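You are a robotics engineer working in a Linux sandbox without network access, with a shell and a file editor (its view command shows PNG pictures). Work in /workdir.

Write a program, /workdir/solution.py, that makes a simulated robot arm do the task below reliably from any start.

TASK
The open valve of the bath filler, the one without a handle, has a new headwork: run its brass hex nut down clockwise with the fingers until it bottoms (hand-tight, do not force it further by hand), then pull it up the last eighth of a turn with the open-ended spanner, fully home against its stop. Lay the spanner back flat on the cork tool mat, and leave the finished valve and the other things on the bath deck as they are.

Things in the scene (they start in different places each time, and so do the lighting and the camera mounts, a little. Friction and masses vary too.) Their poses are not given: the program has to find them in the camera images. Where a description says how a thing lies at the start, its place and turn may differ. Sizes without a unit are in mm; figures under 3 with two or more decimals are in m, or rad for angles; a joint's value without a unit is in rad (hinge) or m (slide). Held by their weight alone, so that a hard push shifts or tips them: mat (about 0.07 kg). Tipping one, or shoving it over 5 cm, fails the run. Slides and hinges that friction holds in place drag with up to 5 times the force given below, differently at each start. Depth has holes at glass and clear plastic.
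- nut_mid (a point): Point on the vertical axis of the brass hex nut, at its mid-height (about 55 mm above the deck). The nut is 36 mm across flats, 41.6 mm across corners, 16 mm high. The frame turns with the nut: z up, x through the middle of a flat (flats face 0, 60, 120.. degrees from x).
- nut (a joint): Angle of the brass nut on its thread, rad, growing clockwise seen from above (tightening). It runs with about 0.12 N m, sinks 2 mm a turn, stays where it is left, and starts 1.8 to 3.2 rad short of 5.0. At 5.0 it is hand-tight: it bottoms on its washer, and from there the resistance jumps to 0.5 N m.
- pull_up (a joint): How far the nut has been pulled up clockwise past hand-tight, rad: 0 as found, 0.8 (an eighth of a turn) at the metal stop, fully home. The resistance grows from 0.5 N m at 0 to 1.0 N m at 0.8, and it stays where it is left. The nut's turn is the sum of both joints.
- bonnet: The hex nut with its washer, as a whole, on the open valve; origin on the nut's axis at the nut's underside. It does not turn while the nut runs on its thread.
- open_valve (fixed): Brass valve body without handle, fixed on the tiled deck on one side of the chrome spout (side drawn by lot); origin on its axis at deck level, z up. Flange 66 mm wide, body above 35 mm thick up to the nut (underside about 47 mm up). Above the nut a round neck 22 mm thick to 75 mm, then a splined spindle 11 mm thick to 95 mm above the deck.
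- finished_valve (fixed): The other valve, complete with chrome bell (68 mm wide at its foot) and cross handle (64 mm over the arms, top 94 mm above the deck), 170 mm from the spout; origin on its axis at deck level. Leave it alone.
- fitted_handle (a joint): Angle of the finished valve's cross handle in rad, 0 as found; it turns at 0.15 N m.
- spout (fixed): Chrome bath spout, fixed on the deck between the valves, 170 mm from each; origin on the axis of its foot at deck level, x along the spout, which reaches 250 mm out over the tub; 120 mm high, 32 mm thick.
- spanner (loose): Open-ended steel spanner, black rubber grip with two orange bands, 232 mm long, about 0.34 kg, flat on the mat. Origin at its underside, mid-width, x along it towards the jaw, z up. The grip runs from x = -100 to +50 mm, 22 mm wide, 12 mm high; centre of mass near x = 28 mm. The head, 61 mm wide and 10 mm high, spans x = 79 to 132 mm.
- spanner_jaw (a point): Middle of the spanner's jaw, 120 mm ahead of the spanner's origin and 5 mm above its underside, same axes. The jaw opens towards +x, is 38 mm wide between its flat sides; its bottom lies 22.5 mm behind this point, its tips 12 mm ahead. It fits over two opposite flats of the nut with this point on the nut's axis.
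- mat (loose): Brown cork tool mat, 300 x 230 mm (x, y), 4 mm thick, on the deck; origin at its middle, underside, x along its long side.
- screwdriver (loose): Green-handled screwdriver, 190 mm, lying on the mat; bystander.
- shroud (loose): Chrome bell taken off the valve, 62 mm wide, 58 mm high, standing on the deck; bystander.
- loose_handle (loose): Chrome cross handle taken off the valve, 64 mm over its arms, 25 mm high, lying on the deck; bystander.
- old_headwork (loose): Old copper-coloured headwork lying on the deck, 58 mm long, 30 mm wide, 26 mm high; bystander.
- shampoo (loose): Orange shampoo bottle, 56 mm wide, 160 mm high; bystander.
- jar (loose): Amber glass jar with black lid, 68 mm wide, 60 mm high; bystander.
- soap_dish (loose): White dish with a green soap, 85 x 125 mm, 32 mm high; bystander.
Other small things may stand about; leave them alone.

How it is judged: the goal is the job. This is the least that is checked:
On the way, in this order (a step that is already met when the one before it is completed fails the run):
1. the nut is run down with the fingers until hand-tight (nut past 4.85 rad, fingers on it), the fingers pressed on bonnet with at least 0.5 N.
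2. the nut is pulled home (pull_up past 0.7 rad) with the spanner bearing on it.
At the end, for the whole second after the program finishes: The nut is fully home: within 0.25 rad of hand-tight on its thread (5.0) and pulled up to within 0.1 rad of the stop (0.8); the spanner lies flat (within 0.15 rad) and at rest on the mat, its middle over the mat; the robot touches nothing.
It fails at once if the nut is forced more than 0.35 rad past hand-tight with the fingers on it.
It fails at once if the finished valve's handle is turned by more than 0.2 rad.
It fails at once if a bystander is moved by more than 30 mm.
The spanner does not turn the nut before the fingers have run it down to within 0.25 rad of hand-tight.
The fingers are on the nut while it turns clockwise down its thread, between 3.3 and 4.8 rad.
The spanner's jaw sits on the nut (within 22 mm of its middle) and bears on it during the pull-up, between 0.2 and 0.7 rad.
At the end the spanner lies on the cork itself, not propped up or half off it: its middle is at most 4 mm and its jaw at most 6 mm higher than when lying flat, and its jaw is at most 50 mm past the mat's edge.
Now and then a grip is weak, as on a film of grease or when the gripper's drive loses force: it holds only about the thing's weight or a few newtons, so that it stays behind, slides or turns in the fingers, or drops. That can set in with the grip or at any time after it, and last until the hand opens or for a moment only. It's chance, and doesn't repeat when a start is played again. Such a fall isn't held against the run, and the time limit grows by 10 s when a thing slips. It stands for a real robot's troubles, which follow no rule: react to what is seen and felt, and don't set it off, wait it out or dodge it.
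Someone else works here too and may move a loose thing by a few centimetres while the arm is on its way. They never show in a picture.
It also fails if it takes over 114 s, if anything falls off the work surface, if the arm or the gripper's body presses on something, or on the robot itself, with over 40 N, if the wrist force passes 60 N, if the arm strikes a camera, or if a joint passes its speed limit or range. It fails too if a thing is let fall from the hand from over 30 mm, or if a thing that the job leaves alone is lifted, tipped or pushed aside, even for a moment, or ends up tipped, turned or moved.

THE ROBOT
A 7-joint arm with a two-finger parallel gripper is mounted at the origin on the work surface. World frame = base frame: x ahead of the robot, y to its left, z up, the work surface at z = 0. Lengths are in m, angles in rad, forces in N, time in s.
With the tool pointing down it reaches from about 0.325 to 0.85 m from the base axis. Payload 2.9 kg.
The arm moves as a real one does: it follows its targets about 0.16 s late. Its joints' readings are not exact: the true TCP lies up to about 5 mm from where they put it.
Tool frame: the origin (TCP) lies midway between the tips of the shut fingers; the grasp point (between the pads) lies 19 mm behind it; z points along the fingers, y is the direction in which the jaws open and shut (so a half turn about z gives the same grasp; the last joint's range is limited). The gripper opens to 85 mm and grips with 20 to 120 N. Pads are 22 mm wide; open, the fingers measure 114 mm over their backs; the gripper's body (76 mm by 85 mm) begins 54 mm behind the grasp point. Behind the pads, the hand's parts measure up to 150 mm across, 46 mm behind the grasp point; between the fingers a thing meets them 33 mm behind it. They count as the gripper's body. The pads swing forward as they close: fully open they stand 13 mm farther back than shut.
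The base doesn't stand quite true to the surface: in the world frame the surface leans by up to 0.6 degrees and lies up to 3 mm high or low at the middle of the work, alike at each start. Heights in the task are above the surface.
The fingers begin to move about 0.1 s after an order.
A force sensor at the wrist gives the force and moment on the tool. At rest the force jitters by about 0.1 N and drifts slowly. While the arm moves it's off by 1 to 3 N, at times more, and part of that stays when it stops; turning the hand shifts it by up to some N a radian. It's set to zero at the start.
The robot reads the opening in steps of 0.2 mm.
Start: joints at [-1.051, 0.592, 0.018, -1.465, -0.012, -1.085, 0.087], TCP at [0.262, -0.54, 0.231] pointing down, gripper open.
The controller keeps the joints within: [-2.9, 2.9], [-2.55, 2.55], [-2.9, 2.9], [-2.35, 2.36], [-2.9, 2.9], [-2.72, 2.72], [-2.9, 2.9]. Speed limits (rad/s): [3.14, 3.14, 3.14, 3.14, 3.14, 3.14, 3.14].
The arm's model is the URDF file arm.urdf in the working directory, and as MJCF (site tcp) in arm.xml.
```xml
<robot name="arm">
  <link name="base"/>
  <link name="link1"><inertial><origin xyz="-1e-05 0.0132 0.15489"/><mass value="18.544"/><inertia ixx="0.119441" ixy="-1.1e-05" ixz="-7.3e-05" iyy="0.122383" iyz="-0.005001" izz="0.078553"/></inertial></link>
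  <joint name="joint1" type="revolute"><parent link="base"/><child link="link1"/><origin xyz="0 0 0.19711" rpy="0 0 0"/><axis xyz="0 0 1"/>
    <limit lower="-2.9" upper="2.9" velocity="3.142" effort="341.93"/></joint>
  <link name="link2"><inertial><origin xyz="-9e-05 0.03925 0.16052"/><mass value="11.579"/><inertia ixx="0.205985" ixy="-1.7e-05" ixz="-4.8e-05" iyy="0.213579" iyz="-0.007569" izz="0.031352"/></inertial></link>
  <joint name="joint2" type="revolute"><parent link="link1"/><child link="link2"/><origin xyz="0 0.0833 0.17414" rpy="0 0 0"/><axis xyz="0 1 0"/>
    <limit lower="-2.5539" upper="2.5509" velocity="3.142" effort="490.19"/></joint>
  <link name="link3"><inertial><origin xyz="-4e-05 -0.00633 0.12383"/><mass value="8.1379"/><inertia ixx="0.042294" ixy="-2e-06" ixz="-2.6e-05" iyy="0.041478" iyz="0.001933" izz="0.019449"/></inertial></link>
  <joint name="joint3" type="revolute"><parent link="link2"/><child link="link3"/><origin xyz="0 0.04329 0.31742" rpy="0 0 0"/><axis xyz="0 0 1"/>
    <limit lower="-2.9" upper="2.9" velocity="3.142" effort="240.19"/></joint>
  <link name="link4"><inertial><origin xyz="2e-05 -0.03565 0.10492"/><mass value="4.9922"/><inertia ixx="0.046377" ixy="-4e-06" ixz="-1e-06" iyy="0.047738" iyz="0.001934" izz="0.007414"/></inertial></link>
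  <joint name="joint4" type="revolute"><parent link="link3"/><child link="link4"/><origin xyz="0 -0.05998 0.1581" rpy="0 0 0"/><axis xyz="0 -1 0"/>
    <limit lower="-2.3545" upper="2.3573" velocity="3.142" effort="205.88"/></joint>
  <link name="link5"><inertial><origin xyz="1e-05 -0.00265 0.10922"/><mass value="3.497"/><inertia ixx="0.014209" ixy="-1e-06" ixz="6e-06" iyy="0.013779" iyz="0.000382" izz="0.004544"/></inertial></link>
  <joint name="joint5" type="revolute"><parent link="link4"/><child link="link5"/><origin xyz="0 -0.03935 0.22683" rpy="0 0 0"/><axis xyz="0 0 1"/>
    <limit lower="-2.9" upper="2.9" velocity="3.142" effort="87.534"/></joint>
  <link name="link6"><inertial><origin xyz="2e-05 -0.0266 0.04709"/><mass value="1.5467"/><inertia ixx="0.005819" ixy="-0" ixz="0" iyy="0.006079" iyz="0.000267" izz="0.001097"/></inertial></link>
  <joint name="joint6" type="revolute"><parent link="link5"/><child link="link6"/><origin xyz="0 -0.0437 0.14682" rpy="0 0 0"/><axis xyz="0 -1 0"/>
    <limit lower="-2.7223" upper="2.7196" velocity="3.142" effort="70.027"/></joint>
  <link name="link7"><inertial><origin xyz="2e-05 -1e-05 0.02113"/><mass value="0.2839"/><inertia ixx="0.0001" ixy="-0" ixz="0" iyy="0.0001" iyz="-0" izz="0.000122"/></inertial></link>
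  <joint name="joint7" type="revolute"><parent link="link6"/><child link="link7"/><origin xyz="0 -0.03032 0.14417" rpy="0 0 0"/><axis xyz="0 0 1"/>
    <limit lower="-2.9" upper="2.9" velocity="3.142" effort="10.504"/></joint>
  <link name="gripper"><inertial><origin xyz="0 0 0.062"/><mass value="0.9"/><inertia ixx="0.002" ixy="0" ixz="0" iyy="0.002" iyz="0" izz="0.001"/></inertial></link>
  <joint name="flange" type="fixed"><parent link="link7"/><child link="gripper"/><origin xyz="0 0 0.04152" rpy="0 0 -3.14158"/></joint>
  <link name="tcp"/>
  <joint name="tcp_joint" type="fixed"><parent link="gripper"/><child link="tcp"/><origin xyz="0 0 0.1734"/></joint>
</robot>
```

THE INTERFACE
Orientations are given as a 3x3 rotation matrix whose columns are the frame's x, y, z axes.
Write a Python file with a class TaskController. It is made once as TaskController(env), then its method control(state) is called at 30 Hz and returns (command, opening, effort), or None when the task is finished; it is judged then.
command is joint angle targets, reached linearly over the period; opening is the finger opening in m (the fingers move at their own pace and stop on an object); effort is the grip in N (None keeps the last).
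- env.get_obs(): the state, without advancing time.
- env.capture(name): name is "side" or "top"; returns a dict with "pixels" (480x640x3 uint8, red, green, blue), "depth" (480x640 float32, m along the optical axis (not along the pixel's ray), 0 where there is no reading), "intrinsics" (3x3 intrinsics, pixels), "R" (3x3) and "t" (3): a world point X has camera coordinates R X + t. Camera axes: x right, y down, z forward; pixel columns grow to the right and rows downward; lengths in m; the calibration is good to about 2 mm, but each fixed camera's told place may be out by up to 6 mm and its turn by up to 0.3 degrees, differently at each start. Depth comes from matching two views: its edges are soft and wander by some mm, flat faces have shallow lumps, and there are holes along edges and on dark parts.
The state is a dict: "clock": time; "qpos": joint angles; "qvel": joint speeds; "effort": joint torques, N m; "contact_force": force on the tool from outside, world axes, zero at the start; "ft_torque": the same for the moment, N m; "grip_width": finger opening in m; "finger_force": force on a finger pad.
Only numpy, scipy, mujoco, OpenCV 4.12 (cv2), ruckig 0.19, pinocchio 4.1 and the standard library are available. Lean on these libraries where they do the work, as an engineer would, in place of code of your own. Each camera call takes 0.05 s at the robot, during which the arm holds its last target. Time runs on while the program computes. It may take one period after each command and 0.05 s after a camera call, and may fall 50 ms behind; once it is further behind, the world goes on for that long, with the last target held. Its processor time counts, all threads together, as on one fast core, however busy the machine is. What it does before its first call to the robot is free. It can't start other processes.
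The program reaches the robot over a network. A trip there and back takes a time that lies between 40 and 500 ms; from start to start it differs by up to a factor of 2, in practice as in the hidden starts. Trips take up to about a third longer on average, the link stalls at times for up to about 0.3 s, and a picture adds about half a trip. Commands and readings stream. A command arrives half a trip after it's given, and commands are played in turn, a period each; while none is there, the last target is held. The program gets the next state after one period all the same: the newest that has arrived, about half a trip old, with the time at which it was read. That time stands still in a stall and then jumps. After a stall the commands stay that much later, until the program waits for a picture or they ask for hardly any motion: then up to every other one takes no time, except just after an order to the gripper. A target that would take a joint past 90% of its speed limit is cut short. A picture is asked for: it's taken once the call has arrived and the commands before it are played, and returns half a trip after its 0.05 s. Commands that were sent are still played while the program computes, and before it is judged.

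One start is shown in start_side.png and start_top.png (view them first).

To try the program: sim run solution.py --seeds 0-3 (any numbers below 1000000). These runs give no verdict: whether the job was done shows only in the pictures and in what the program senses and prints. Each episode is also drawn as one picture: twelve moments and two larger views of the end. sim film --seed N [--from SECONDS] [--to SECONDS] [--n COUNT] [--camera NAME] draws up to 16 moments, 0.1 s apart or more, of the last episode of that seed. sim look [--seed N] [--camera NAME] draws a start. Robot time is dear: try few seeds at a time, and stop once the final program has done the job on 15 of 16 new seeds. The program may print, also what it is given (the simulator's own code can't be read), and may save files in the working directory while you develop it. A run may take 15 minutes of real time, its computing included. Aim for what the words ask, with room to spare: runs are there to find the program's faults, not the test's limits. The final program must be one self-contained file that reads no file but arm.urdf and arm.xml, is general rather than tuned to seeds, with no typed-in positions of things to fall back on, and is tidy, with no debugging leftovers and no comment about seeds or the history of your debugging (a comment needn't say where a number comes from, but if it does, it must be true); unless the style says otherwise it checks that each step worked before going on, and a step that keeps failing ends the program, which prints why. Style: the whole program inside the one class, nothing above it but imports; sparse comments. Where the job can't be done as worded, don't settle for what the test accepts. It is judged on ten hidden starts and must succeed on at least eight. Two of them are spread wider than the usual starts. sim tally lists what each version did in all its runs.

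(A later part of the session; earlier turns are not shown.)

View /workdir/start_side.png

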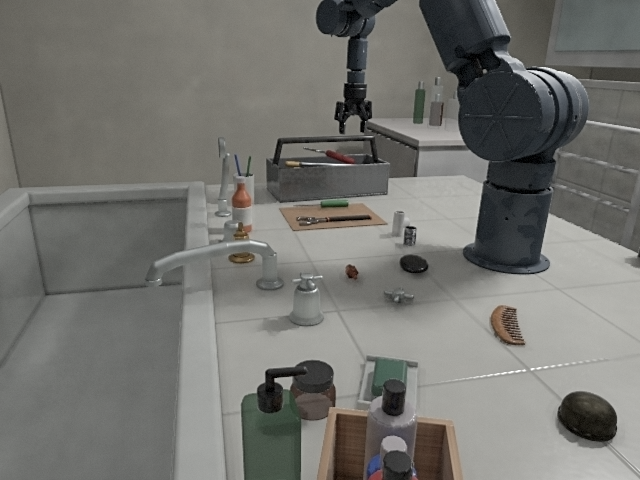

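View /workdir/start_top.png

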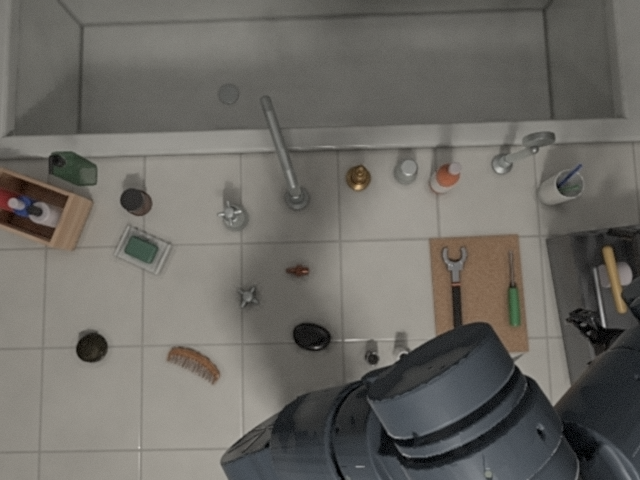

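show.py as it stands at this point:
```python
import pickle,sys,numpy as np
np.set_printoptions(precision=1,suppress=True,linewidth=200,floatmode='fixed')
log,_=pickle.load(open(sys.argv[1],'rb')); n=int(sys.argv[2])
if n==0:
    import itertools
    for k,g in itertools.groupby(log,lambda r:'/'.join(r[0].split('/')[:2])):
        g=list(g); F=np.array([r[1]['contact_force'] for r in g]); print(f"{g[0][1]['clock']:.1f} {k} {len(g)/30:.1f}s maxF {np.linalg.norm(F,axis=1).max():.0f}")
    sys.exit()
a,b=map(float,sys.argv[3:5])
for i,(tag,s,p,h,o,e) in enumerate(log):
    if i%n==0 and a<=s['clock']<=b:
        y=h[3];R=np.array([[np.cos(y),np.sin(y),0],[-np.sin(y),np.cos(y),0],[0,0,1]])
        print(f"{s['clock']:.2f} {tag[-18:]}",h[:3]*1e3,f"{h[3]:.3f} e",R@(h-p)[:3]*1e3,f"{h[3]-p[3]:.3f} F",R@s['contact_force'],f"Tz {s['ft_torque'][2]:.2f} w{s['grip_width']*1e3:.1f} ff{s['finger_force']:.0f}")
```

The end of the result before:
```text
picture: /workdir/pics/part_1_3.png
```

```bash
cd /workdir; python show.py data/r_2166803.pkl 2 7.6 9.4; python show.py data/r_2159227.pkl 2 54.8 55.9; python - <<'E'
import pickle,numpy as np
np.set_printoptions(precision=3,suppress=True,linewidth=200)
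for f,a,b in (('2159227',46.4,47.2),('2166803',63.2,64.3)):
    log,_=pickle.load(open(f'data/r_{f}.pkl','rb'))
    for t,s,p,h,o,e in log:
        if a<s['clock']<b: print(s['clock'],t[-12:],round(p[3],3),s['qpos'][[0,6]],s['qvel'][[0,4,5,6]],s['effort'][6].round(2),s['ft_torque'][2].round(2))
E
```

View /workdir/pics/part_1_3.png

```text
7.62 run_down/clamp_nut [ 655.4 -143.6   51.3] 1.166 e [ 0.4  0.2 -0.4] 0.000 F [-1.1  0.8  0.4] Tz -0.00 w56.7 ff0
7.69 run_down/clamp_nut [ 655.3 -143.5   51.3] 1.166 e [ 0.5  0.2 -0.4] 0.000 F [-1.1  0.9  0.1] Tz 0.01 w55.2 ff0
7.74 run_down/clamp_nut [ 655.3 -143.5   51.3] 1.166 e [ 0.5  0.2 -0.4] 0.000 F [-1.1  0.7  0.2] Tz -0.01 w53.8 ff0
7.82 run_down/clamp_nut [ 655.3 -143.6   51.3] 1.166 e [ 0.4  0.2 -0.4] 0.000 F [-1.0  0.6  0.4] Tz 0.01 w51.9 ff0
7.86 run_down/clamp_nut [ 655.3 -143.5   51.3] 1.166 e [ 0.5  0.2 -0.4] 0.000 F [-1.0  0.9  0.4] Tz -0.01 w51.0 ff0
7.91 run_down/clamp_nut [ 655.3 -143.5   51.3] 1.166 e [ 0.5  0.2 -0.4] 0.000 F [-1.0  0.7  0.3] Tz 0.01 w49.8 ff0
7.97 run_down/clamp_nut [ 655.4 -143.6   51.3] 1.166 e [ 0.4  0.2 -0.4] 0.000 F [-0.8  0.8  0.0] Tz 0.01 w48.1 ff0
8.09 run_down/clamp_nut [ 655.3 -143.5   51.3] 1.166 e [ 0.5  0.2 -0.4] 0.000 F [-1.1  0.7  0.4] Tz -0.01 w45.1 ff0
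8.15 run_down/clamp_nut [ 655.1 -143.5   51.3] 1.166 e [ 0.4  0.5 -0.4] -0.000 F [-1.0  3.3  2.1] Tz -0.02 w43.7 ff1
8.22 own/clamp_nut/move [ 654.4 -143.3   51.3] 1.165 e [ 0.3  1.0 -0.4] -0.001 F [1.1 7.3 5.2] Tz -0.07 w41.9 ff3
8.29 own/clamp_nut/move [ 653.8 -143.2   51.3] 1.165 e [ 0.1  0.4 -0.4] -0.001 F [ 1.5 11.4  9.0] Tz -0.08 w40.3 ff5
8.36 own/clamp_nut/move [ 653.1 -143.3   51.3] 1.165 e [-0.2 -0.8 -0.4] -0.001 F [ 0.7 15.2 13.1] Tz -0.08 w38.6 ff7
8.43 own/clamp_nut/move [ 652.4 -143.2   51.3] 1.165 e [-0.3 -1.0 -0.5] -0.001 F [ 0.6 18.5 17.5] Tz -0.04 w37.0 ff9
8.49 own/clamp_nut/move [ 651.9 -143.0   51.0] 1.165 e [-0.4 -0.6 -0.7] -0.001 F [ 1.0 18.5 20.8] Tz -0.04 w35.3 ff28
8.53 run_down/clamp_nut [ 651.9 -143.0   51.1] 1.165 e [-0.4 -0.5 -0.6] -0.001 F [ 1.4 19.2 17.9] Tz -0.04 w35.3 ff28
8.61 run_down/clamp_nut [ 651.9 -143.0   51.1] 1.165 e [-0.4 -0.5 -0.7] -0.001 F [ 0.9 19.2 19.8] Tz -0.04 w35.3 ff28
8.68 run_down/clamp_nut [ 651.8 -143.0   51.1] 1.165 e [-0.4 -0.5 -0.6] -0.001 F [ 1.5 19.0 19.3] Tz -0.05 w35.3 ff28
8.73 run_down/clamp_nut [ 651.7 -143.0   51.0] 1.165 e [-0.4 -0.4 -0.7] -0.001 F [ 2.4 14.8 22.0] Tz -0.05 w35.3 ff28
8.80 run_down/release [ 651.6 -143.0   50.9] 1.165 e [-0.5 -0.3 -0.9] -0.001 F [ 4.1  8.9 26.3] Tz -0.04 w35.3 ff28
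8.87 run_down/release [ 651.6 -143.0   50.6] 1.165 e [-0.5 -0.3 -1.2] -0.001 F [ 4.7  9.4 33.5] Tz -0.06 w35.3 ff29
8.93 run_down/release [ 651.5 -143.0   50.5] 1.164 e [-0.5 -0.2 -1.3] -0.002 F [ 5.2  8.3 36.4] Tz -0.04 w35.3 ff30
9.02 run_down/release [ 651.5 -142.9   50.6] 1.164 e [-0.5 -0.2 -1.1] -0.002 F [ 4.8  7.3 31.7] Tz -0.03 w35.3 ff29
9.09 run_down/release [ 651.5 -142.9   50.7] 1.164 e [-0.5 -0.2 -1.1] -0.002 F [ 4.9  7.3 31.2] Tz -0.04 w35.3 ff29
9.13 run_down/release [ 651.5 -142.9   50.6] 1.164 e [-0.5 -0.2 -1.1] -0.002 F [ 5.0  6.9 31.5] Tz -0.05 w35.3 ff29
9.19 run_down/release [ 651.8 -143.2   50.2] 1.165 e [-0.7 -0.6 -1.5] -0.001 F [-0.5 -2.8  2.3] Tz 0.00 w37.7 ff0
9.26 run_down/release [ 649.1 -143.4   47.0] 1.164 e [-1.9  1.9 -4.8] -0.002 F [-1.4  1.5 -1.3] Tz 0.00 w47.3 ff0
9.35 run_down/move [ 650.2 -143.1   48.7] 1.165 e [-1.2  1.0 -3.0] -0.003 F [-0.7  0.3  1.6] Tz 0.02 w60.8 ff0
54.80 ack/set_down/creep [ 413.5 -190.5    5.0] -3.147 e [-0.1  0.1  1.6] -0.000 F [-1.8  1.5 -1.9] Tz 0.04 w18.3 ff99
54.84 ack/set_down/creep [ 413.5 -190.5    4.9] -3.147 e [-0.1  0.1  1.7] -0.000 F [-1.3  1.1  0.5] Tz 0.03 w18.3 ff99
54.84 ack/set_down/creep [ 413.5 -190.5    4.9] -3.147 e [-0.1  0.1  1.9] -0.000 F [-1.3  1.1  0.5] Tz 0.03 w18.3 ff99
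54.99 back/set_down/move [ 413.5 -190.6    4.8] -3.147 e [-0.1  0.2  1.7] -0.000 F [-0.5 -0.2  8.1] Tz 0.02 w18.3 ff100
55.07 back/set_down/move [ 413.5 -190.6    4.7] -3.147 e [-0.1  0.2  1.4] -0.000 F [-0.2 -1.1 12.5] Tz 0.03 w18.3 ff101
55.13 back/set_down/move [ 413.5 -190.6    4.7] -3.147 e [-0.1  0.2  0.7] -0.000 F [ 0.1 -1.6 16.4] Tz 0.02 w18.3 ff101
55.18 back/set_down/move [ 413.5 -190.6    4.7] -3.147 e [-0.1  0.2  0.1] -0.000 F [ 0.4 -2.3 19.2] Tz 0.01 w18.3 ff101
55.26 back/set_down/move [ 413.5 -190.6    4.6] -3.146 e [-0.1  0.2 -0.1] 0.000 F [ 0.9 -3.2 23.3] Tz 0.02 w18.3 ff102
55.29 k/set_down/release [ 413.5 -190.6    4.6] -3.147 e [-0.1  0.2 -0.2] -0.000 F [ 0.9 -3.5 25.3] Tz 0.04 w18.3 ff102
55.39 k/set_down/release [ 413.5 -190.6    4.6] -3.147 e [-0.1  0.2 -0.2] -0.000 F [ 1.5 -4.7 30.6] Tz 0.02 w18.3 ff103
55.47 k/set_down/release [ 413.5 -190.6    4.6] -3.147 e [-0.1  0.2 -0.2] -0.000 F [ 1.9 -4.7 31.1] Tz 0.04 w18.3 ff103
55.53 k/set_down/release [ 413.5 -190.6    4.6] -3.147 e [-0.1  0.2 -0.2] -0.000 F [ 1.9 -4.8 31.2] Tz 0.03 w18.3 ff103
55.60 k/set_down/release [ 413.5 -190.6    4.6] -3.147 e [-0.1  0.2 -0.2] -0.000 F [ 1.7 -4.7 31.2] Tz 0.04 w18.3 ff103
55.67 k/set_down/release [ 413.5 -190.6    4.6] -3.147 e [-0.1  0.2 -0.2] -0.000 F [ 1.8 -4.8 31.1] Tz 0.03 w18.3 ff103
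55.71 k/set_down/release [ 413.5 -190.6    4.1] -3.147 e [-0.1  0.2 -0.6] -0.000 F [-0.9  1.6  1.0] Tz 0.04 w21.9 ff0
55.79 k/set_down/release [ 413.1 -190.6    3.8] -3.147 e [ 0.3  0.2 -1.0] -0.001 F [-1.1  1.7  0.6] Tz 0.00 w34.1 ff0
55.86 nspect/travel/move [ 414.0 -190.6    4.0] -3.146 e [-0.6  0.2 -0.8] -0.000 F [-2.5  1.7  0.8] Tz 0.02 w43.7 ff0
46.4167 ide_off/move -0.899 [0.447 1.378] [0.011 0.002 0.009 0.997] -0.67 0.05
46.4417 ide_off/move -0.899 [0.448 1.377] [ 0.015 -0.006  0.01   1.563] -0.63 0.09
46.4667 ide_off/move -0.899 [0.448 1.377] [ 0.016 -0.013  0.005  0.533] -0.56 0.15
46.5 ide_off/move -0.899 [0.449 1.379] [ 0.017  0.011  0.012 -0.063] -0.36 -0.05
46.55 ide_off/move -0.899 [0.45  1.377] [0.034 0.003 0.01  2.363] 0.24 0.05
46.575 ide_off/move -0.899 [0.451 1.377] [ 0.046 -0.009  0.009  0.466] 0.64 0.13
46.6083 ide_off/move -0.899 [0.453 1.38 ] [0.057 0.014 0.017 0.656] 0.94 -0.15
46.65 ide_off/move -0.899 [0.455 1.383] [ 0.062  0.013  0.022 -0.125] 0.87 -0.12
46.6667 ide_off/move -0.899 [0.456 1.382] [ 0.062 -0.007  0.024 -2.764] 0.88 0.02
46.7 ide_off/move -0.899 [0.458 1.383] [ 0.059 -0.     0.017  2.501] 0.88 0.04
46.75 ide_off/move -0.899 [0.461 1.387] [ 0.06  -0.012  0.024 -2.546] 0.87 0.1
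46.7833 ide_off/move -0.899 [0.463 1.389] [0.064 0.01  0.02  2.916] 0.89 -0.06
46.8167 ide_off/move -0.899 [0.465 1.392] [ 0.065 -0.002  0.024 -2.58 ] 0.86 -0.01
46.85 ide_off/move -0.899 [0.468 1.393] [ 0.065 -0.001  0.016  2.174] 0.85 0.05
46.8833 ide_off/move -0.899 [0.47  1.397] [ 0.063  0.01   0.024 -1.271] 0.85 -0.13
46.9167 ide_off/move -0.899 [0.472 1.396] [ 0.062 -0.012  0.018  0.487] 0.85 0.1
46.95 ide_off/move -0.899 [0.474 1.401] [0.061 0.015 0.026 0.582] 0.85 -0.17
46.9833 ide_off/move -0.899 [0.476 1.401] [ 0.061 -0.017  0.019 -1.323] 0.84 0.12
47.0083 ide_off/move -0.899 [0.477 1.404] [ 0.062 -0.01   0.022 -2.769] 0.83 0.03
47.0417 ide_off/move -0.899 [0.479 1.405] [0.061 0.007 0.019 2.797] 0.84 -0.05
47.0833 ide_off/move -0.899 [0.482 1.409] [0.061 0.011 0.021 2.865] 0.85 -0.1
47.1083 ide_off/move -0.899 [0.483 1.409] [ 0.06  -0.006  0.018  1.897] 0.85 0.04
47.1417 ide_off/move -0.899 [0.485 1.413] [ 0.061  0.007  0.032 -0.946] 0.86 -0.09
47.1667 ide_off/move -0.899 [0.487 1.414] [0.063 0.008 0.026 0.111] 0.9 -0.08
47.1917 ide_off/move -0.899 [0.488 1.415] [0.062 0.003 0.024 0.077] 0.83 0.02
63.225 /travel/move -2.462 [-0.585  2.483] [-0.364  0.006 -0.2   -0.997] -1.25 0.03
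63.25 /travel/move -2.408 [-0.594  2.456] [-0.419  0.007 -0.228 -1.135] -1.29 0.01
63.2833 /travel/move -2.355 [-0.61   2.415] [-0.493  0.006 -0.265 -1.323] -1.35 0.01
63.325 /travel/move -2.302 [-0.632  2.356] [-0.578  0.006 -0.302 -1.469] -1.27 0.0
63.3583 /travel/move -2.248 [-0.652  2.305] [-0.627  0.005 -0.326 -1.635] -1.42 0.01
63.3833 /travel/move -2.195 [-0.668  2.262] [-0.66   0.006 -0.349 -1.75 ] -1.31 0.01
63.4167 /travel/move -2.142 [-0.691  2.203] [-0.704  0.006 -0.363 -1.827] -1.44 -0.01
63.4583 /travel/move -2.088 [-0.722  2.122] [-0.765  0.009 -0.399 -2.042] -1.48 0.01
63.5083 /travel/move -2.035 [-0.762  2.014] [-0.856  0.008 -0.442 -2.254] -1.51 0.01
63.5417 /travel/move -1.982 [-0.792  1.937] [-0.911  0.005 -0.466 -2.359] -1.51 0.02
63.575 /travel/move -1.93 [-0.823  1.857] [-0.946  0.004 -0.48  -2.432] -1.51 0.01
63.6083 /travel/move -1.879 [-0.854  1.775] [-0.965  0.004 -0.487 -2.486] -1.49 0.01
63.6333 /travel/move -1.832 [-0.879  1.713] [-0.975  0.007 -0.49  -2.515] -1.49 -0.0
63.6667 /travel/move -1.788 [-0.911  1.628] [-0.983  0.006 -0.493 -2.542] -1.49 -0.01
63.7 /travel/move -1.748 [-0.944  1.543] [-0.989  0.007 -0.496 -2.561] -1.49 0.0
63.7333 /travel/move -1.712 [-0.977  1.458] [-0.992  0.005 -0.497 -2.573] -1.48 0.01
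63.775 /travel/move -1.681 [-1.018  1.35 ] [-0.991  0.006 -0.498 -2.584] -1.48 0.01
63.8083 /travel/move -1.653 [-1.052  1.264] [-0.991  0.005 -0.497 -2.587] -1.48 0.01
63.8417 /travel/move -1.629 [-1.085  1.178] [-0.991  0.005 -0.496 -2.589] -1.47 0.02
63.875 /travel/move -1.609 [-1.118  1.091] [-0.992  0.004 -0.496 -2.59 ] -1.48 0.01
63.9 /travel/move -1.594 [-1.142  1.026] [-0.989  0.003 -0.494 -2.589] -1.46 0.01
63.9333 /travel/move -1.582 [-1.175  0.94 ] [-0.985  0.001 -0.494 -2.575] -1.45 0.0
63.9583 /travel/move -1.574 [-1.2    0.876] [-0.98  -0.002 -0.489 -2.551] -1.43 0.01
63.9917 /travel/move -1.57 [-1.232  0.792] [-0.967 -0.001 -0.48  -2.499] -1.39 0.01
64.0333 /travel/move -1.568 [-1.272  0.69 ] [-0.934 -0.    -0.461 -2.39 ] -1.32 -0.0
64.0667 /travel/move -1.567 [-1.303  0.612] [-0.893 -0.    -0.439 -2.273] -1.27 -0.0
64.1083 /travel/move -1.567 [-1.338  0.521] [-0.825 -0.001 -0.406 -2.093] -1.2 -0.0
64.1417 ravel/settle -1.567 [-1.365  0.453] [-0.761 -0.    -0.375 -1.935] -1.14 -0.01
64.175 ravel/settle -1.567 [-1.389  0.392] [-0.693 -0.    -0.341 -1.761] -1.1 -0.0
64.2083 ravel/settle -1.567 [-1.411  0.336] [-0.622  0.001 -0.306 -1.583] -1.03 0.01
64.2333 ravel/settle -1.567 [-1.426  0.298] [-0.567 -0.002 -0.282 -1.445] -1.0 0.0
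64.2667 ravel/settle -1.567 [-1.444  0.253] [-0.494  0.    -0.245 -1.259] -0.95 -0.01
```

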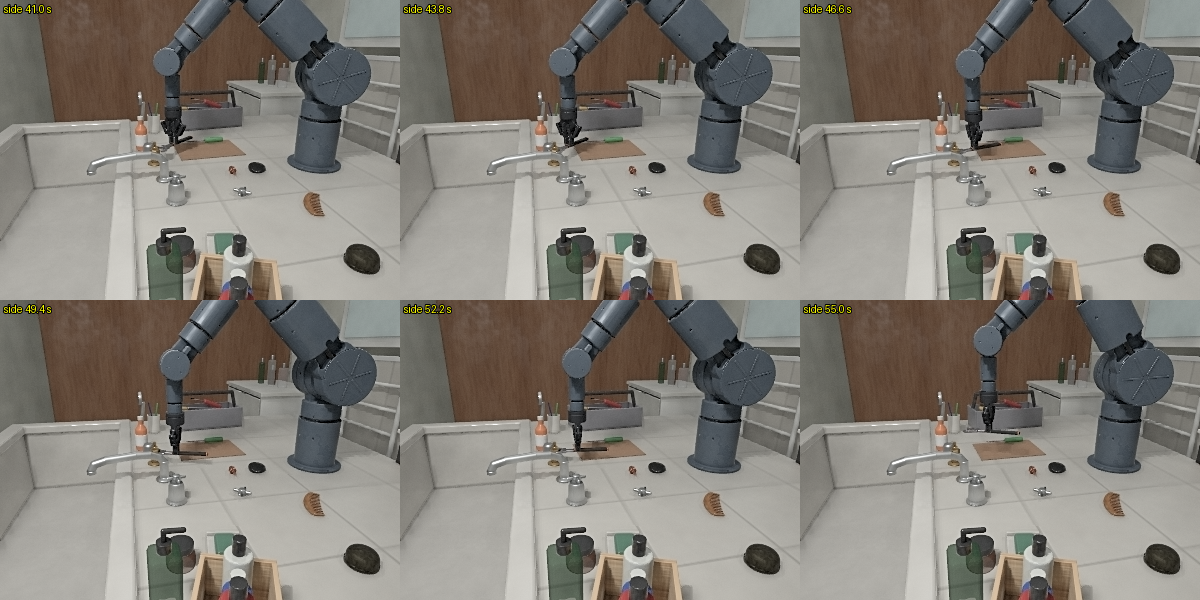

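```bash
cd /workdir; cat > ch.py <<'E'
import pickle,sys,numpy as np,itertools
for f in sys.argv[1:]:
    log,_=pickle.load(open(f,'rb')); v=np.array([r[1]['qvel'][6] for r in log]); hf=np.r_[0,abs(v[1:-1]-(v[2:]+v[:-2])/2),0]
    out=[]
    for k,g in itertools.groupby(range(len(log)),lambda i:log[i][0]):
        g=list(g); 
        if hf[g].max()>0.35: out.append(f"{log[g[0]][1]['clock']:.1f} {k} {abs(v[g]).max():.2f} n{(hf[g]>.35).sum()}")
    print(f,out)
E
python ch.py data/r_21[4-9]*; python show.py data/r_2159227.pkl 2 45.6 47.4
```

```text
data/r_2141725.pkl ['35.6 slide_on/creep 1.81 n12', '41.9 slide_on/move 1.68 n8', '42.2 pull 2.10 n192', '50.7 slide_off/move 1.31 n13', '51.4 slide_off/settle 1.53 n29', '52.4 slide_off/move 1.50 n25']
data/r_2156683.pkl ['37.2 slide_on/creep 1.39 n23', '42.6 slide_on/move 1.14 n10', '42.9 pull 1.28 n88', '47.1 slide_off/move 1.13 n25', '48.2 slide_off/settle 1.26 n20', '49.2 slide_off/move 1.36 n28', '53.8 lay_back/set_down/creep 0.25 n1']
data/r_2157074.pkl ['34.9 bring_to_nut/travel/move 2.02 n2']
data/r_2159227.pkl ['39.9 pull 1.12 n57', '44.4 slide_off/move 1.32 n24', '45.6 slide_off/settle 1.49 n13', '46.1 slide_off/move 2.92 n31']
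data/r_2166803.pkl ['39.2 slide_on/creep 1.69 n9', '44.4 slide_on/move 1.61 n10', '44.8 pull 1.97 n123', '49.8 slide_off/move 1.46 n29', '51.0 slide_off/settle 1.32 n8', '51.4 slide_off/move 1.48 n32', '52.7 slide_off/settle 0.04 n1', '64.3 pick_up/travel/move 2.58 n1', '78.0 slide_on/creep 1.72 n52', '83.3 slide_on/move 1.48 n10', '83.7 pull 1.71 n53', '86.3 slide_off/move 1.26 n25', '87.6 slide_off/settle 1.27 n11', '88.1 slide_off/move 1.51 n31', '89.3 slide_off/settle 1.04 n1']
45.67 slide_off/settle [604.0 247.6  46.7] -1.001 e [ 1.6  7.8 -4.9] -0.101 F [-8.5  2.5  1.6] Tz 0.26 w18.3 ff99
45.75 slide_off/settle [601.5 246.0  46.6] -0.967 e [ 1.7  4.7 -5.0] -0.068 F [-6.1  2.9 -0.8] Tz 0.29 w18.3 ff99
45.78 slide_off/settle [600.5 245.3  46.5] -0.954 e [ 1.8  3.4 -5.0] -0.055 F [-5.5  3.0 -1.9] Tz 0.32 w18.3 ff99
45.87 slide_off/settle [598.3 243.9  46.5] -0.928 e [ 1.7  0.8 -5.0] -0.028 F [-3.3  3.4 -1.9] Tz 0.31 w18.3 ff99
45.94 slide_off/settle [597.2 243.1  46.7] -0.914 e [ 1.7 -0.5 -4.8] -0.015 F [-2.7  3.0 -2.7] Tz 0.31 w18.3 ff99
46.02 slide_off/settle [596.8 242.8  47.0] -0.907 e [ 1.6 -1.1 -4.5] -0.008 F [-2.0  3.0 -3.1] Tz 0.30 w18.3 ff99
46.07 slide_off/settle [596.7 242.7  47.7] -0.905 e [ 1.6 -1.2 -3.8] -0.005 F [-2.2  2.6 -3.3] Tz 0.32 w18.3 ff99
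46.13 slide_off/move [596.7 242.7  48.9] -0.904 e [ 2.0 -1.2 -2.7] -0.005 F [-2.2  2.1 -3.1] Tz 0.25 w18.3 ff99
46.22 slide_off/move [596.8 242.8  50.1] -0.903 e [ 4.2 -1.1 -1.4] -0.004 F [-2.2  1.7 -2.5] Tz 0.22 w18.3 ff99
46.27 slide_off/move [596.9 242.9  50.7] -0.902 e [ 6.8 -1.1 -0.8] -0.003 F [-2.8  1.1 -2.6] Tz 0.21 w18.3 ff99
46.35 slide_off/move [597.0 242.9  51.1] -0.904 e [ 9.5 -1.0 -0.4] -0.004 F [-2.8  1.0 -2.2] Tz 0.07 w18.3 ff99
46.42 slide_off/move [597.0 243.0  51.3] -0.903 e [12.2 -1.1 -0.3] -0.004 F [-2.3  0.8 -2.0] Tz 0.05 w18.3 ff99
46.47 slide_off/move [597.0 243.2  51.3] -0.901 e [14.7 -1.0 -0.2] -0.002 F [-0.2  0.7 -2.5] Tz 0.15 w18.3 ff99
46.55 slide_off/move [596.4 243.9  51.4] -0.900 e [16.5 -1.0 -0.1] -0.001 F [ 0.2 -0.1 -2.3] Tz 0.05 w18.3 ff99
46.61 slide_off/move [595.2 245.4  51.3] -0.900 e [17.2 -1.1 -0.2] -0.001 F [ 0.8 -0.3 -2.3] Tz -0.15 w18.3 ff99
46.67 slide_off/move [593.9 247.4  51.3] -0.899 e [17.5 -0.9 -0.2] 0.000 F [ 0.2 -0.3 -2.6] Tz 0.02 w18.3 ff99
46.75 slide_off/move [592.2 250.1  51.5] -0.898 e [17.0 -0.6 -0.0] 0.001 F [ 0.0 -0.1 -3.0] Tz 0.10 w18.3 ff99
46.82 slide_off/move [590.7 252.4  51.6] -0.899 e [16.9 -0.3  0.1] 0.000 F [ 0.5 -0.4 -2.3] Tz -0.01 w18.3 ff99
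46.88 slide_off/move [589.0 254.6  51.6] -0.900 e [16.8 -0.2  0.1] -0.001 F [ 0.6 -0.3 -2.3] Tz -0.13 w18.3 ff99
46.95 slide_off/move [587.4 256.7  51.6] -0.900 e [16.8 -0.1  0.1] -0.001 F [ 0.8 -0.6 -2.0] Tz -0.17 w18.3 ff99
47.01 slide_off/move [585.9 258.6  51.6] -0.899 e [17.1 -0.1  0.1] 0.000 F [ 0.5 -0.9 -2.9] Tz 0.03 w18.3 ff99
47.08 slide_off/move [584.1 260.9  51.6] -0.899 e [16.8  0.0  0.1] 0.000 F [ 0.4 -0.9 -2.2] Tz -0.10 w18.3 ff99
47.14 slide_off/move [582.7 262.7  51.6] -0.900 e [17.1  0.1  0.1] -0.001 F [ 0.2 -0.5 -2.4] Tz -0.09 w18.3 ff99
47.19 slide_off/move [581.6 264.4  51.6] -0.899 e [17.8  0.4  0.1] 0.000 F [ 0.4 -0.4 -2.7] Tz 0.02 w18.3 ff99
47.28 slide_off/move [579.4 267.3  51.7] -0.899 e [16.2  0.5  0.1] 0.000 F [-0.0 -0.3 -2.7] Tz 0.01 w18.3 ff99
47.35 slide_off/move [577.6 269.3  51.6] -0.899 e [14.0  0.4  0.1] 0.000 F [ 0.1 -0.2 -2.8] Tz 0.02 w18.3 ff99
```

```bash
cd /workdir; python - <<'E'
import pickle,numpy as np
np.set_printoptions(precision=2,suppress=True,linewidth=220)
for f,a,b in (('2166803',80.0,84.5),('2157074',42.5,46.2)):
    log,_=pickle.load(open(f'data/r_{f}.pkl','rb'))
    L=[r for r in log if a<r[1]['clock']<b]
    for i in range(0,len(L)-5,5):
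        t,s,p,h,o,e=L[i]; y=h[3];R=np.array([[np.cos(y),np.sin(y),0],[-np.sin(y),np.cos(y),0],[0,0,1]])
        print(f,round(s['clock'],2),t[-10:],np.array([r[1]['qvel'][6] for r in L[i:i+5]]),np.array([r[1]['finger_force'] for r in L[i:i+5]]),R@s['contact_force'],s['ft_torque'][2].round(2),R@(h-p)[:3]*1e3)
E
```

```text
2166803 80.02 e_on/creep [0. 0. 0. 0. 0.] [98.05 98.05 98.05 98.05 98.05] [-0.78  0.13 -2.77] 0.01 [-6.08  0.54 -0.15]
2166803 80.17 e_on/creep [0.   0.   0.01 0.   0.  ] [98.05 98.05 98.05 98.05 98.05] [-0.83  0.25 -2.77] -0.0 [-6.25  0.54 -0.15]
2166803 80.37 e_on/creep [0. 0. 0. 0. 0.] [98.05 98.05 98.05 98.05 98.05] [-0.93 -0.18 -3.14] 0.0 [-6.37 -0.45  0.06]
2166803 80.53 e_on/creep [0. 0. 0. 0. 0.] [98.05 98.05 98.05 98.05 98.05] [-0.73  0.15 -3.  ] 0.01 [-6.34 -0.35  0.03]
2166803 80.65 e_on/creep [0. 0. 0. 0. 0.] [98.05 98.05 98.05 98.05 98.05] [-0.97  0.   -2.72] -0.0 [-6.97 -0.32  0.03]
2166803 80.86 e_on/creep [0. 0. 0. 0. 0.] [98.05 98.05 98.05 98.05 98.05] [-0.85  0.09 -3.29] -0.01 [-6.43 -0.35  0.03]
2166803 81.03 e_on/creep [0. 0. 0. 0. 0.] [98.05 98.05 98.05 98.05 98.05] [-1.04 -0.12 -3.16] 0.0 [-6.43 -0.35  0.03]
2166803 81.19 e_on/creep [ 0.   0.   0.   0.1 -0.5] [98.05 98.05 98.05 98.05 98.16] [-0.59 -0.1  -3.21] 0.01 [-6.4  -0.36  0.03]
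2166803 81.35 e_on/creep [ 0.05  0.7  -0.2  -0.85  0.83] [98.14 98.15 98.23 98.25 98.22] [-0.88  0.4  -3.35] 0.09 [-5.5  -0.36  0.04]
2166803 81.52 e_on/creep [ 1.71 -1.65 -1.69 -1.48  1.68] [98.19 98.26 98.25 98.24 98.2 ] [-0.71  0.14 -3.05] -0.04 [-4.5  -0.39  0.04]
2166803 81.7 e_on/creep [-1.71  1.58  0.26  1.72 -1.63] [98.26 98.19 98.2  98.2  98.27] [-0.44  0.41 -3.14] 0.02 [-3.51 -0.38  0.  ]
2166803 81.86 e_on/creep [ 1.23 -1.54 -1.47  1.13 -0.67] [98.23 98.25 98.28 98.2  98.27] [-0.69 -0.2  -3.08] -0.08 [-3.56 -0.4   0.03]
2166803 82.02 e_on/creep [ 0.15  0.39 -0.9  -0.28 -0.25] [98.21 98.26 98.24 98.27 98.22] [-0.67  0.66 -3.19] 0.08 [-3.55 -0.41  0.09]
2166803 82.18 e_on/creep [ 1.72 -1.68  1.49 -1.14  1.71] [98.21 98.28 98.2  98.28 98.21] [-0.71 -0.21 -2.84] -0.03 [-3.55 -0.41  0.07]
2166803 82.33 e_on/creep [-1.55  1.61  0.89 -1.3  -0.76] [98.28 98.21 98.25 98.25 98.24] [-0.75 -0.01 -2.79] -0.0 [-3.73 -0.42  0.07]
2166803 82.53 e_on/creep [ 1.21  0.64 -1.1   1.15 -0.7 ] [98.24 98.26 98.25 98.21 98.28] [-0.73 -0.54 -2.97] -0.09 [-3.48 -0.42  0.07]
2166803 82.68 e_on/creep [ 0.18 -1.38  1.63 -0.23  0.44] [98.22 98.26 98.23 98.23 98.22] [-1.27 -0.26 -3.27] 0.07 [-3.55 -0.43  0.07]
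2166803 82.87 e_on/creep [ 0.11  1.53 -1.7  -1.47  1.67] [98.27 98.24 98.28 98.27 98.23] [-0.58 -0.25 -2.54] -0.08 [-3.43 -0.44  0.07]
2166803 83.03 e_on/creep [-1.65  1.41 -0.93  0.3   0.39] [98.29 98.22 98.3  98.24 98.29] [-2.38  0.16 -3.27] 0.02 [-4.04 -0.41 -0.07]
2166803 83.17 e_on/creep [ 0.39  0.39  0.39  0.39 -0.93] [98.29 98.29 98.29 98.29 98.36] [-4.35 -0.08 -2.93] -0.08 [-5.06 -0.4  -0.29]
2166803 83.36 de_on/move [ 0.62 -1.13  1.43 -1.48  1.29] [98.35 98.36 98.35 98.42 98.37] [-8.33 -0.09 -2.21] -0.08 [-4.77 -0.41 -0.53]
2166803 83.53 de_on/move [-0.89  0.35  0.24  1.44 -1.52] [98.45 98.39 98.45 98.42 98.48] [-10.12  -0.37  -1.5 ] -0.03 [ 1.1  -0.39 -0.76]
2166803 83.69 pull [-1.48  1.52  1.5  -1.51 -0.5 ] [98.48 98.44 98.44 98.47 98.47] [-12.15   0.15  -1.54] 0.04 [ 1.86 -0.74 -0.87]
2166803 83.86 pull [-0.07  0.64  0.64  0.64  0.64] [98.41 98.45 98.45 98.45 98.45] [-12.53   0.27  -1.81] 0.07 [ 1.8  -3.62 -0.98]
2166803 83.89 pull [ 0.64  0.64  0.64 -0.8  -0.85] [98.45 98.45 98.45 98.26 98.3 ] [-12.39  -0.23  -1.42] -0.08 [ 1.66 -6.59 -0.97]
2166803 84.2 pull [-0.24 -0.24  0.08  0.03  0.07] [98.35 98.35 98.33 98.31 98.32] [-0.36  0.49 -3.35] -0.07 [-0.97 -8.42 -3.58]
2157074 42.53 e_on/creep [0.01 0.01 0.01 0.01 0.01] [98.11 98.11 98.11 98.11 98.11] [-0.67 -0.09 -3.5 ] 0.0 [ 3.47  0.42 -0.04]
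2157074 42.68 e_on/creep [0.01 0.01 0.01 0.01 0.01] [98.11 98.11 98.11 98.11 98.11] [-0.43 -0.19 -3.09] -0.02 [ 3.35  0.31 -0.07]
2157074 42.87 e_on/creep [0.01 0.01 0.01 0.01 0.01] [98.11 98.11 98.11 98.11 98.11] [-0.47  0.28 -3.42] 0.0 [ 3.16  0.2  -0.1 ]
2157074 43.01 e_on/creep [0.01 0.01 0.01 0.01 0.01] [98.11 98.11 98.11 98.11 98.11] [-0.31 -0.08 -3.63] 0.01 [ 3.33  0.15 -0.1 ]
2157074 43.19 e_on/creep [0.01 0.01 0.01 0.01 0.01] [98.11 98.11 98.11 98.11 98.11] [-0.52 -0.33 -3.61] -0.01 [ 3.21  0.09 -0.1 ]
2157074 43.37 e_on/creep [0.01 0.01 0.01 0.01 0.02] [98.11 98.11 98.11 98.11 98.11] [-0.26 -0.07 -3.5 ] 0.01 [ 3.16  0.03 -0.1 ]
2157074 43.53 e_on/creep [0.01 0.01 0.01 0.01 0.02] [98.11 98.11 98.11 98.12 98.12] [ 0.68 -0.18 -3.33] 0.0 [ 3.28 -0.01 -0.07]
2157074 43.68 e_on/creep [0.01 0.01 0.02 0.01 0.01] [98.12 98.13 98.13 98.14 98.14] [ 4.62  0.17 -3.33] -0.03 [ 4.2  -0.08  0.03]
2157074 43.86 de_on/move [0.01 0.01 0.02 0.01 0.01] [98.14 98.15 98.14 98.14 98.14] [ 9.92  0.27 -3.29] -0.04 [ 0.73 -0.19  0.15]
2157074 44.03 de_on/move [0.02 0.01 0.01 0.01 0.01] [98.14 98.14 98.14 98.14 98.14] [11.7   0.44 -3.18] -0.06 [-2.   -0.34  0.33]
2157074 44.18 pull [ 0.  0. -0. -0. -0.] [98.14 98.14 98.14 98.14 98.14] [14.18  0.73 -3.2 ] -0.08 [-2.11  1.3   0.46]
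2157074 44.35 pull [-0.06 -0.03 -0.01 -0.   -0.  ] [98.14 98.14 98.14 98.14 98.14] [13.5   0.72 -3.35] -0.1 [-1.9   5.75  0.46]
2157074 44.52 pull [-0.    0.14  0.16  0.17  0.21] [98.14 98.15 98.21 98.19 98.18] [13.71  1.13 -3.31] -0.12 [-1.39 10.88  0.48]
2157074 44.69 pull [0.23 0.29 0.3  0.31 0.33] [98.17 98.17 98.16 98.16 98.16] [13.    1.59 -3.45] -0.12 [-0.93 13.39  0.24]
2157074 44.87 pull [0.34 0.35 0.35 0.35 0.35] [98.16 98.16 98.16 98.15 98.11] [10.45  1.16 -3.71] -0.13 [-0.84 13.68  0.4 ]
2157074 45.02 pull [0.34 0.35 0.35 0.35 0.35] [98.1  98.1  98.11 98.11 98.12] [ 6.43  1.78 -3.66] -0.03 [-0.72 13.92  0.39]
2157074 45.17 pull [0.35 0.36 0.36 0.36 0.36] [98.15 98.17 98.17 98.17 98.18] [ 2.54  3.12 -4.17] 0.21 [-0.5  15.22  0.53]
2157074 45.37 pull [0.36 0.36 0.36 0.36 0.37] [98.22 98.24 98.26 98.3  98.31] [-3.86  2.32 -3.85] 0.36 [-0.33 14.97  0.56]
2157074 45.53 pull [0.37 0.37 0.37 0.37 0.37] [98.31 98.31 98.31 98.33 98.33] [-6.7   1.66 -4.16] 0.47 [-0.08 15.26  0.58]
2157074 45.67 pull [0.37 0.38 0.38 0.38 0.38] [98.34 98.35 98.35 98.36 98.36] [-5.86  1.44 -4.49] 0.51 [ 0.05 16.06  0.64]
2157074 45.87 pull [0.38 0.38 0.38 0.38 0.38] [98.37 98.37 98.38 98.38 98.39] [-5.42  1.8  -4.56] 0.54 [-0.07 15.36  0.72]
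2157074 46.03 pull [0.38 0.38 0.38 0.38 0.38] [98.39 98.4  98.4  98.4  98.41] [-5.06  1.34 -4.41] 0.52 [-0.05 15.38  0.77]
```

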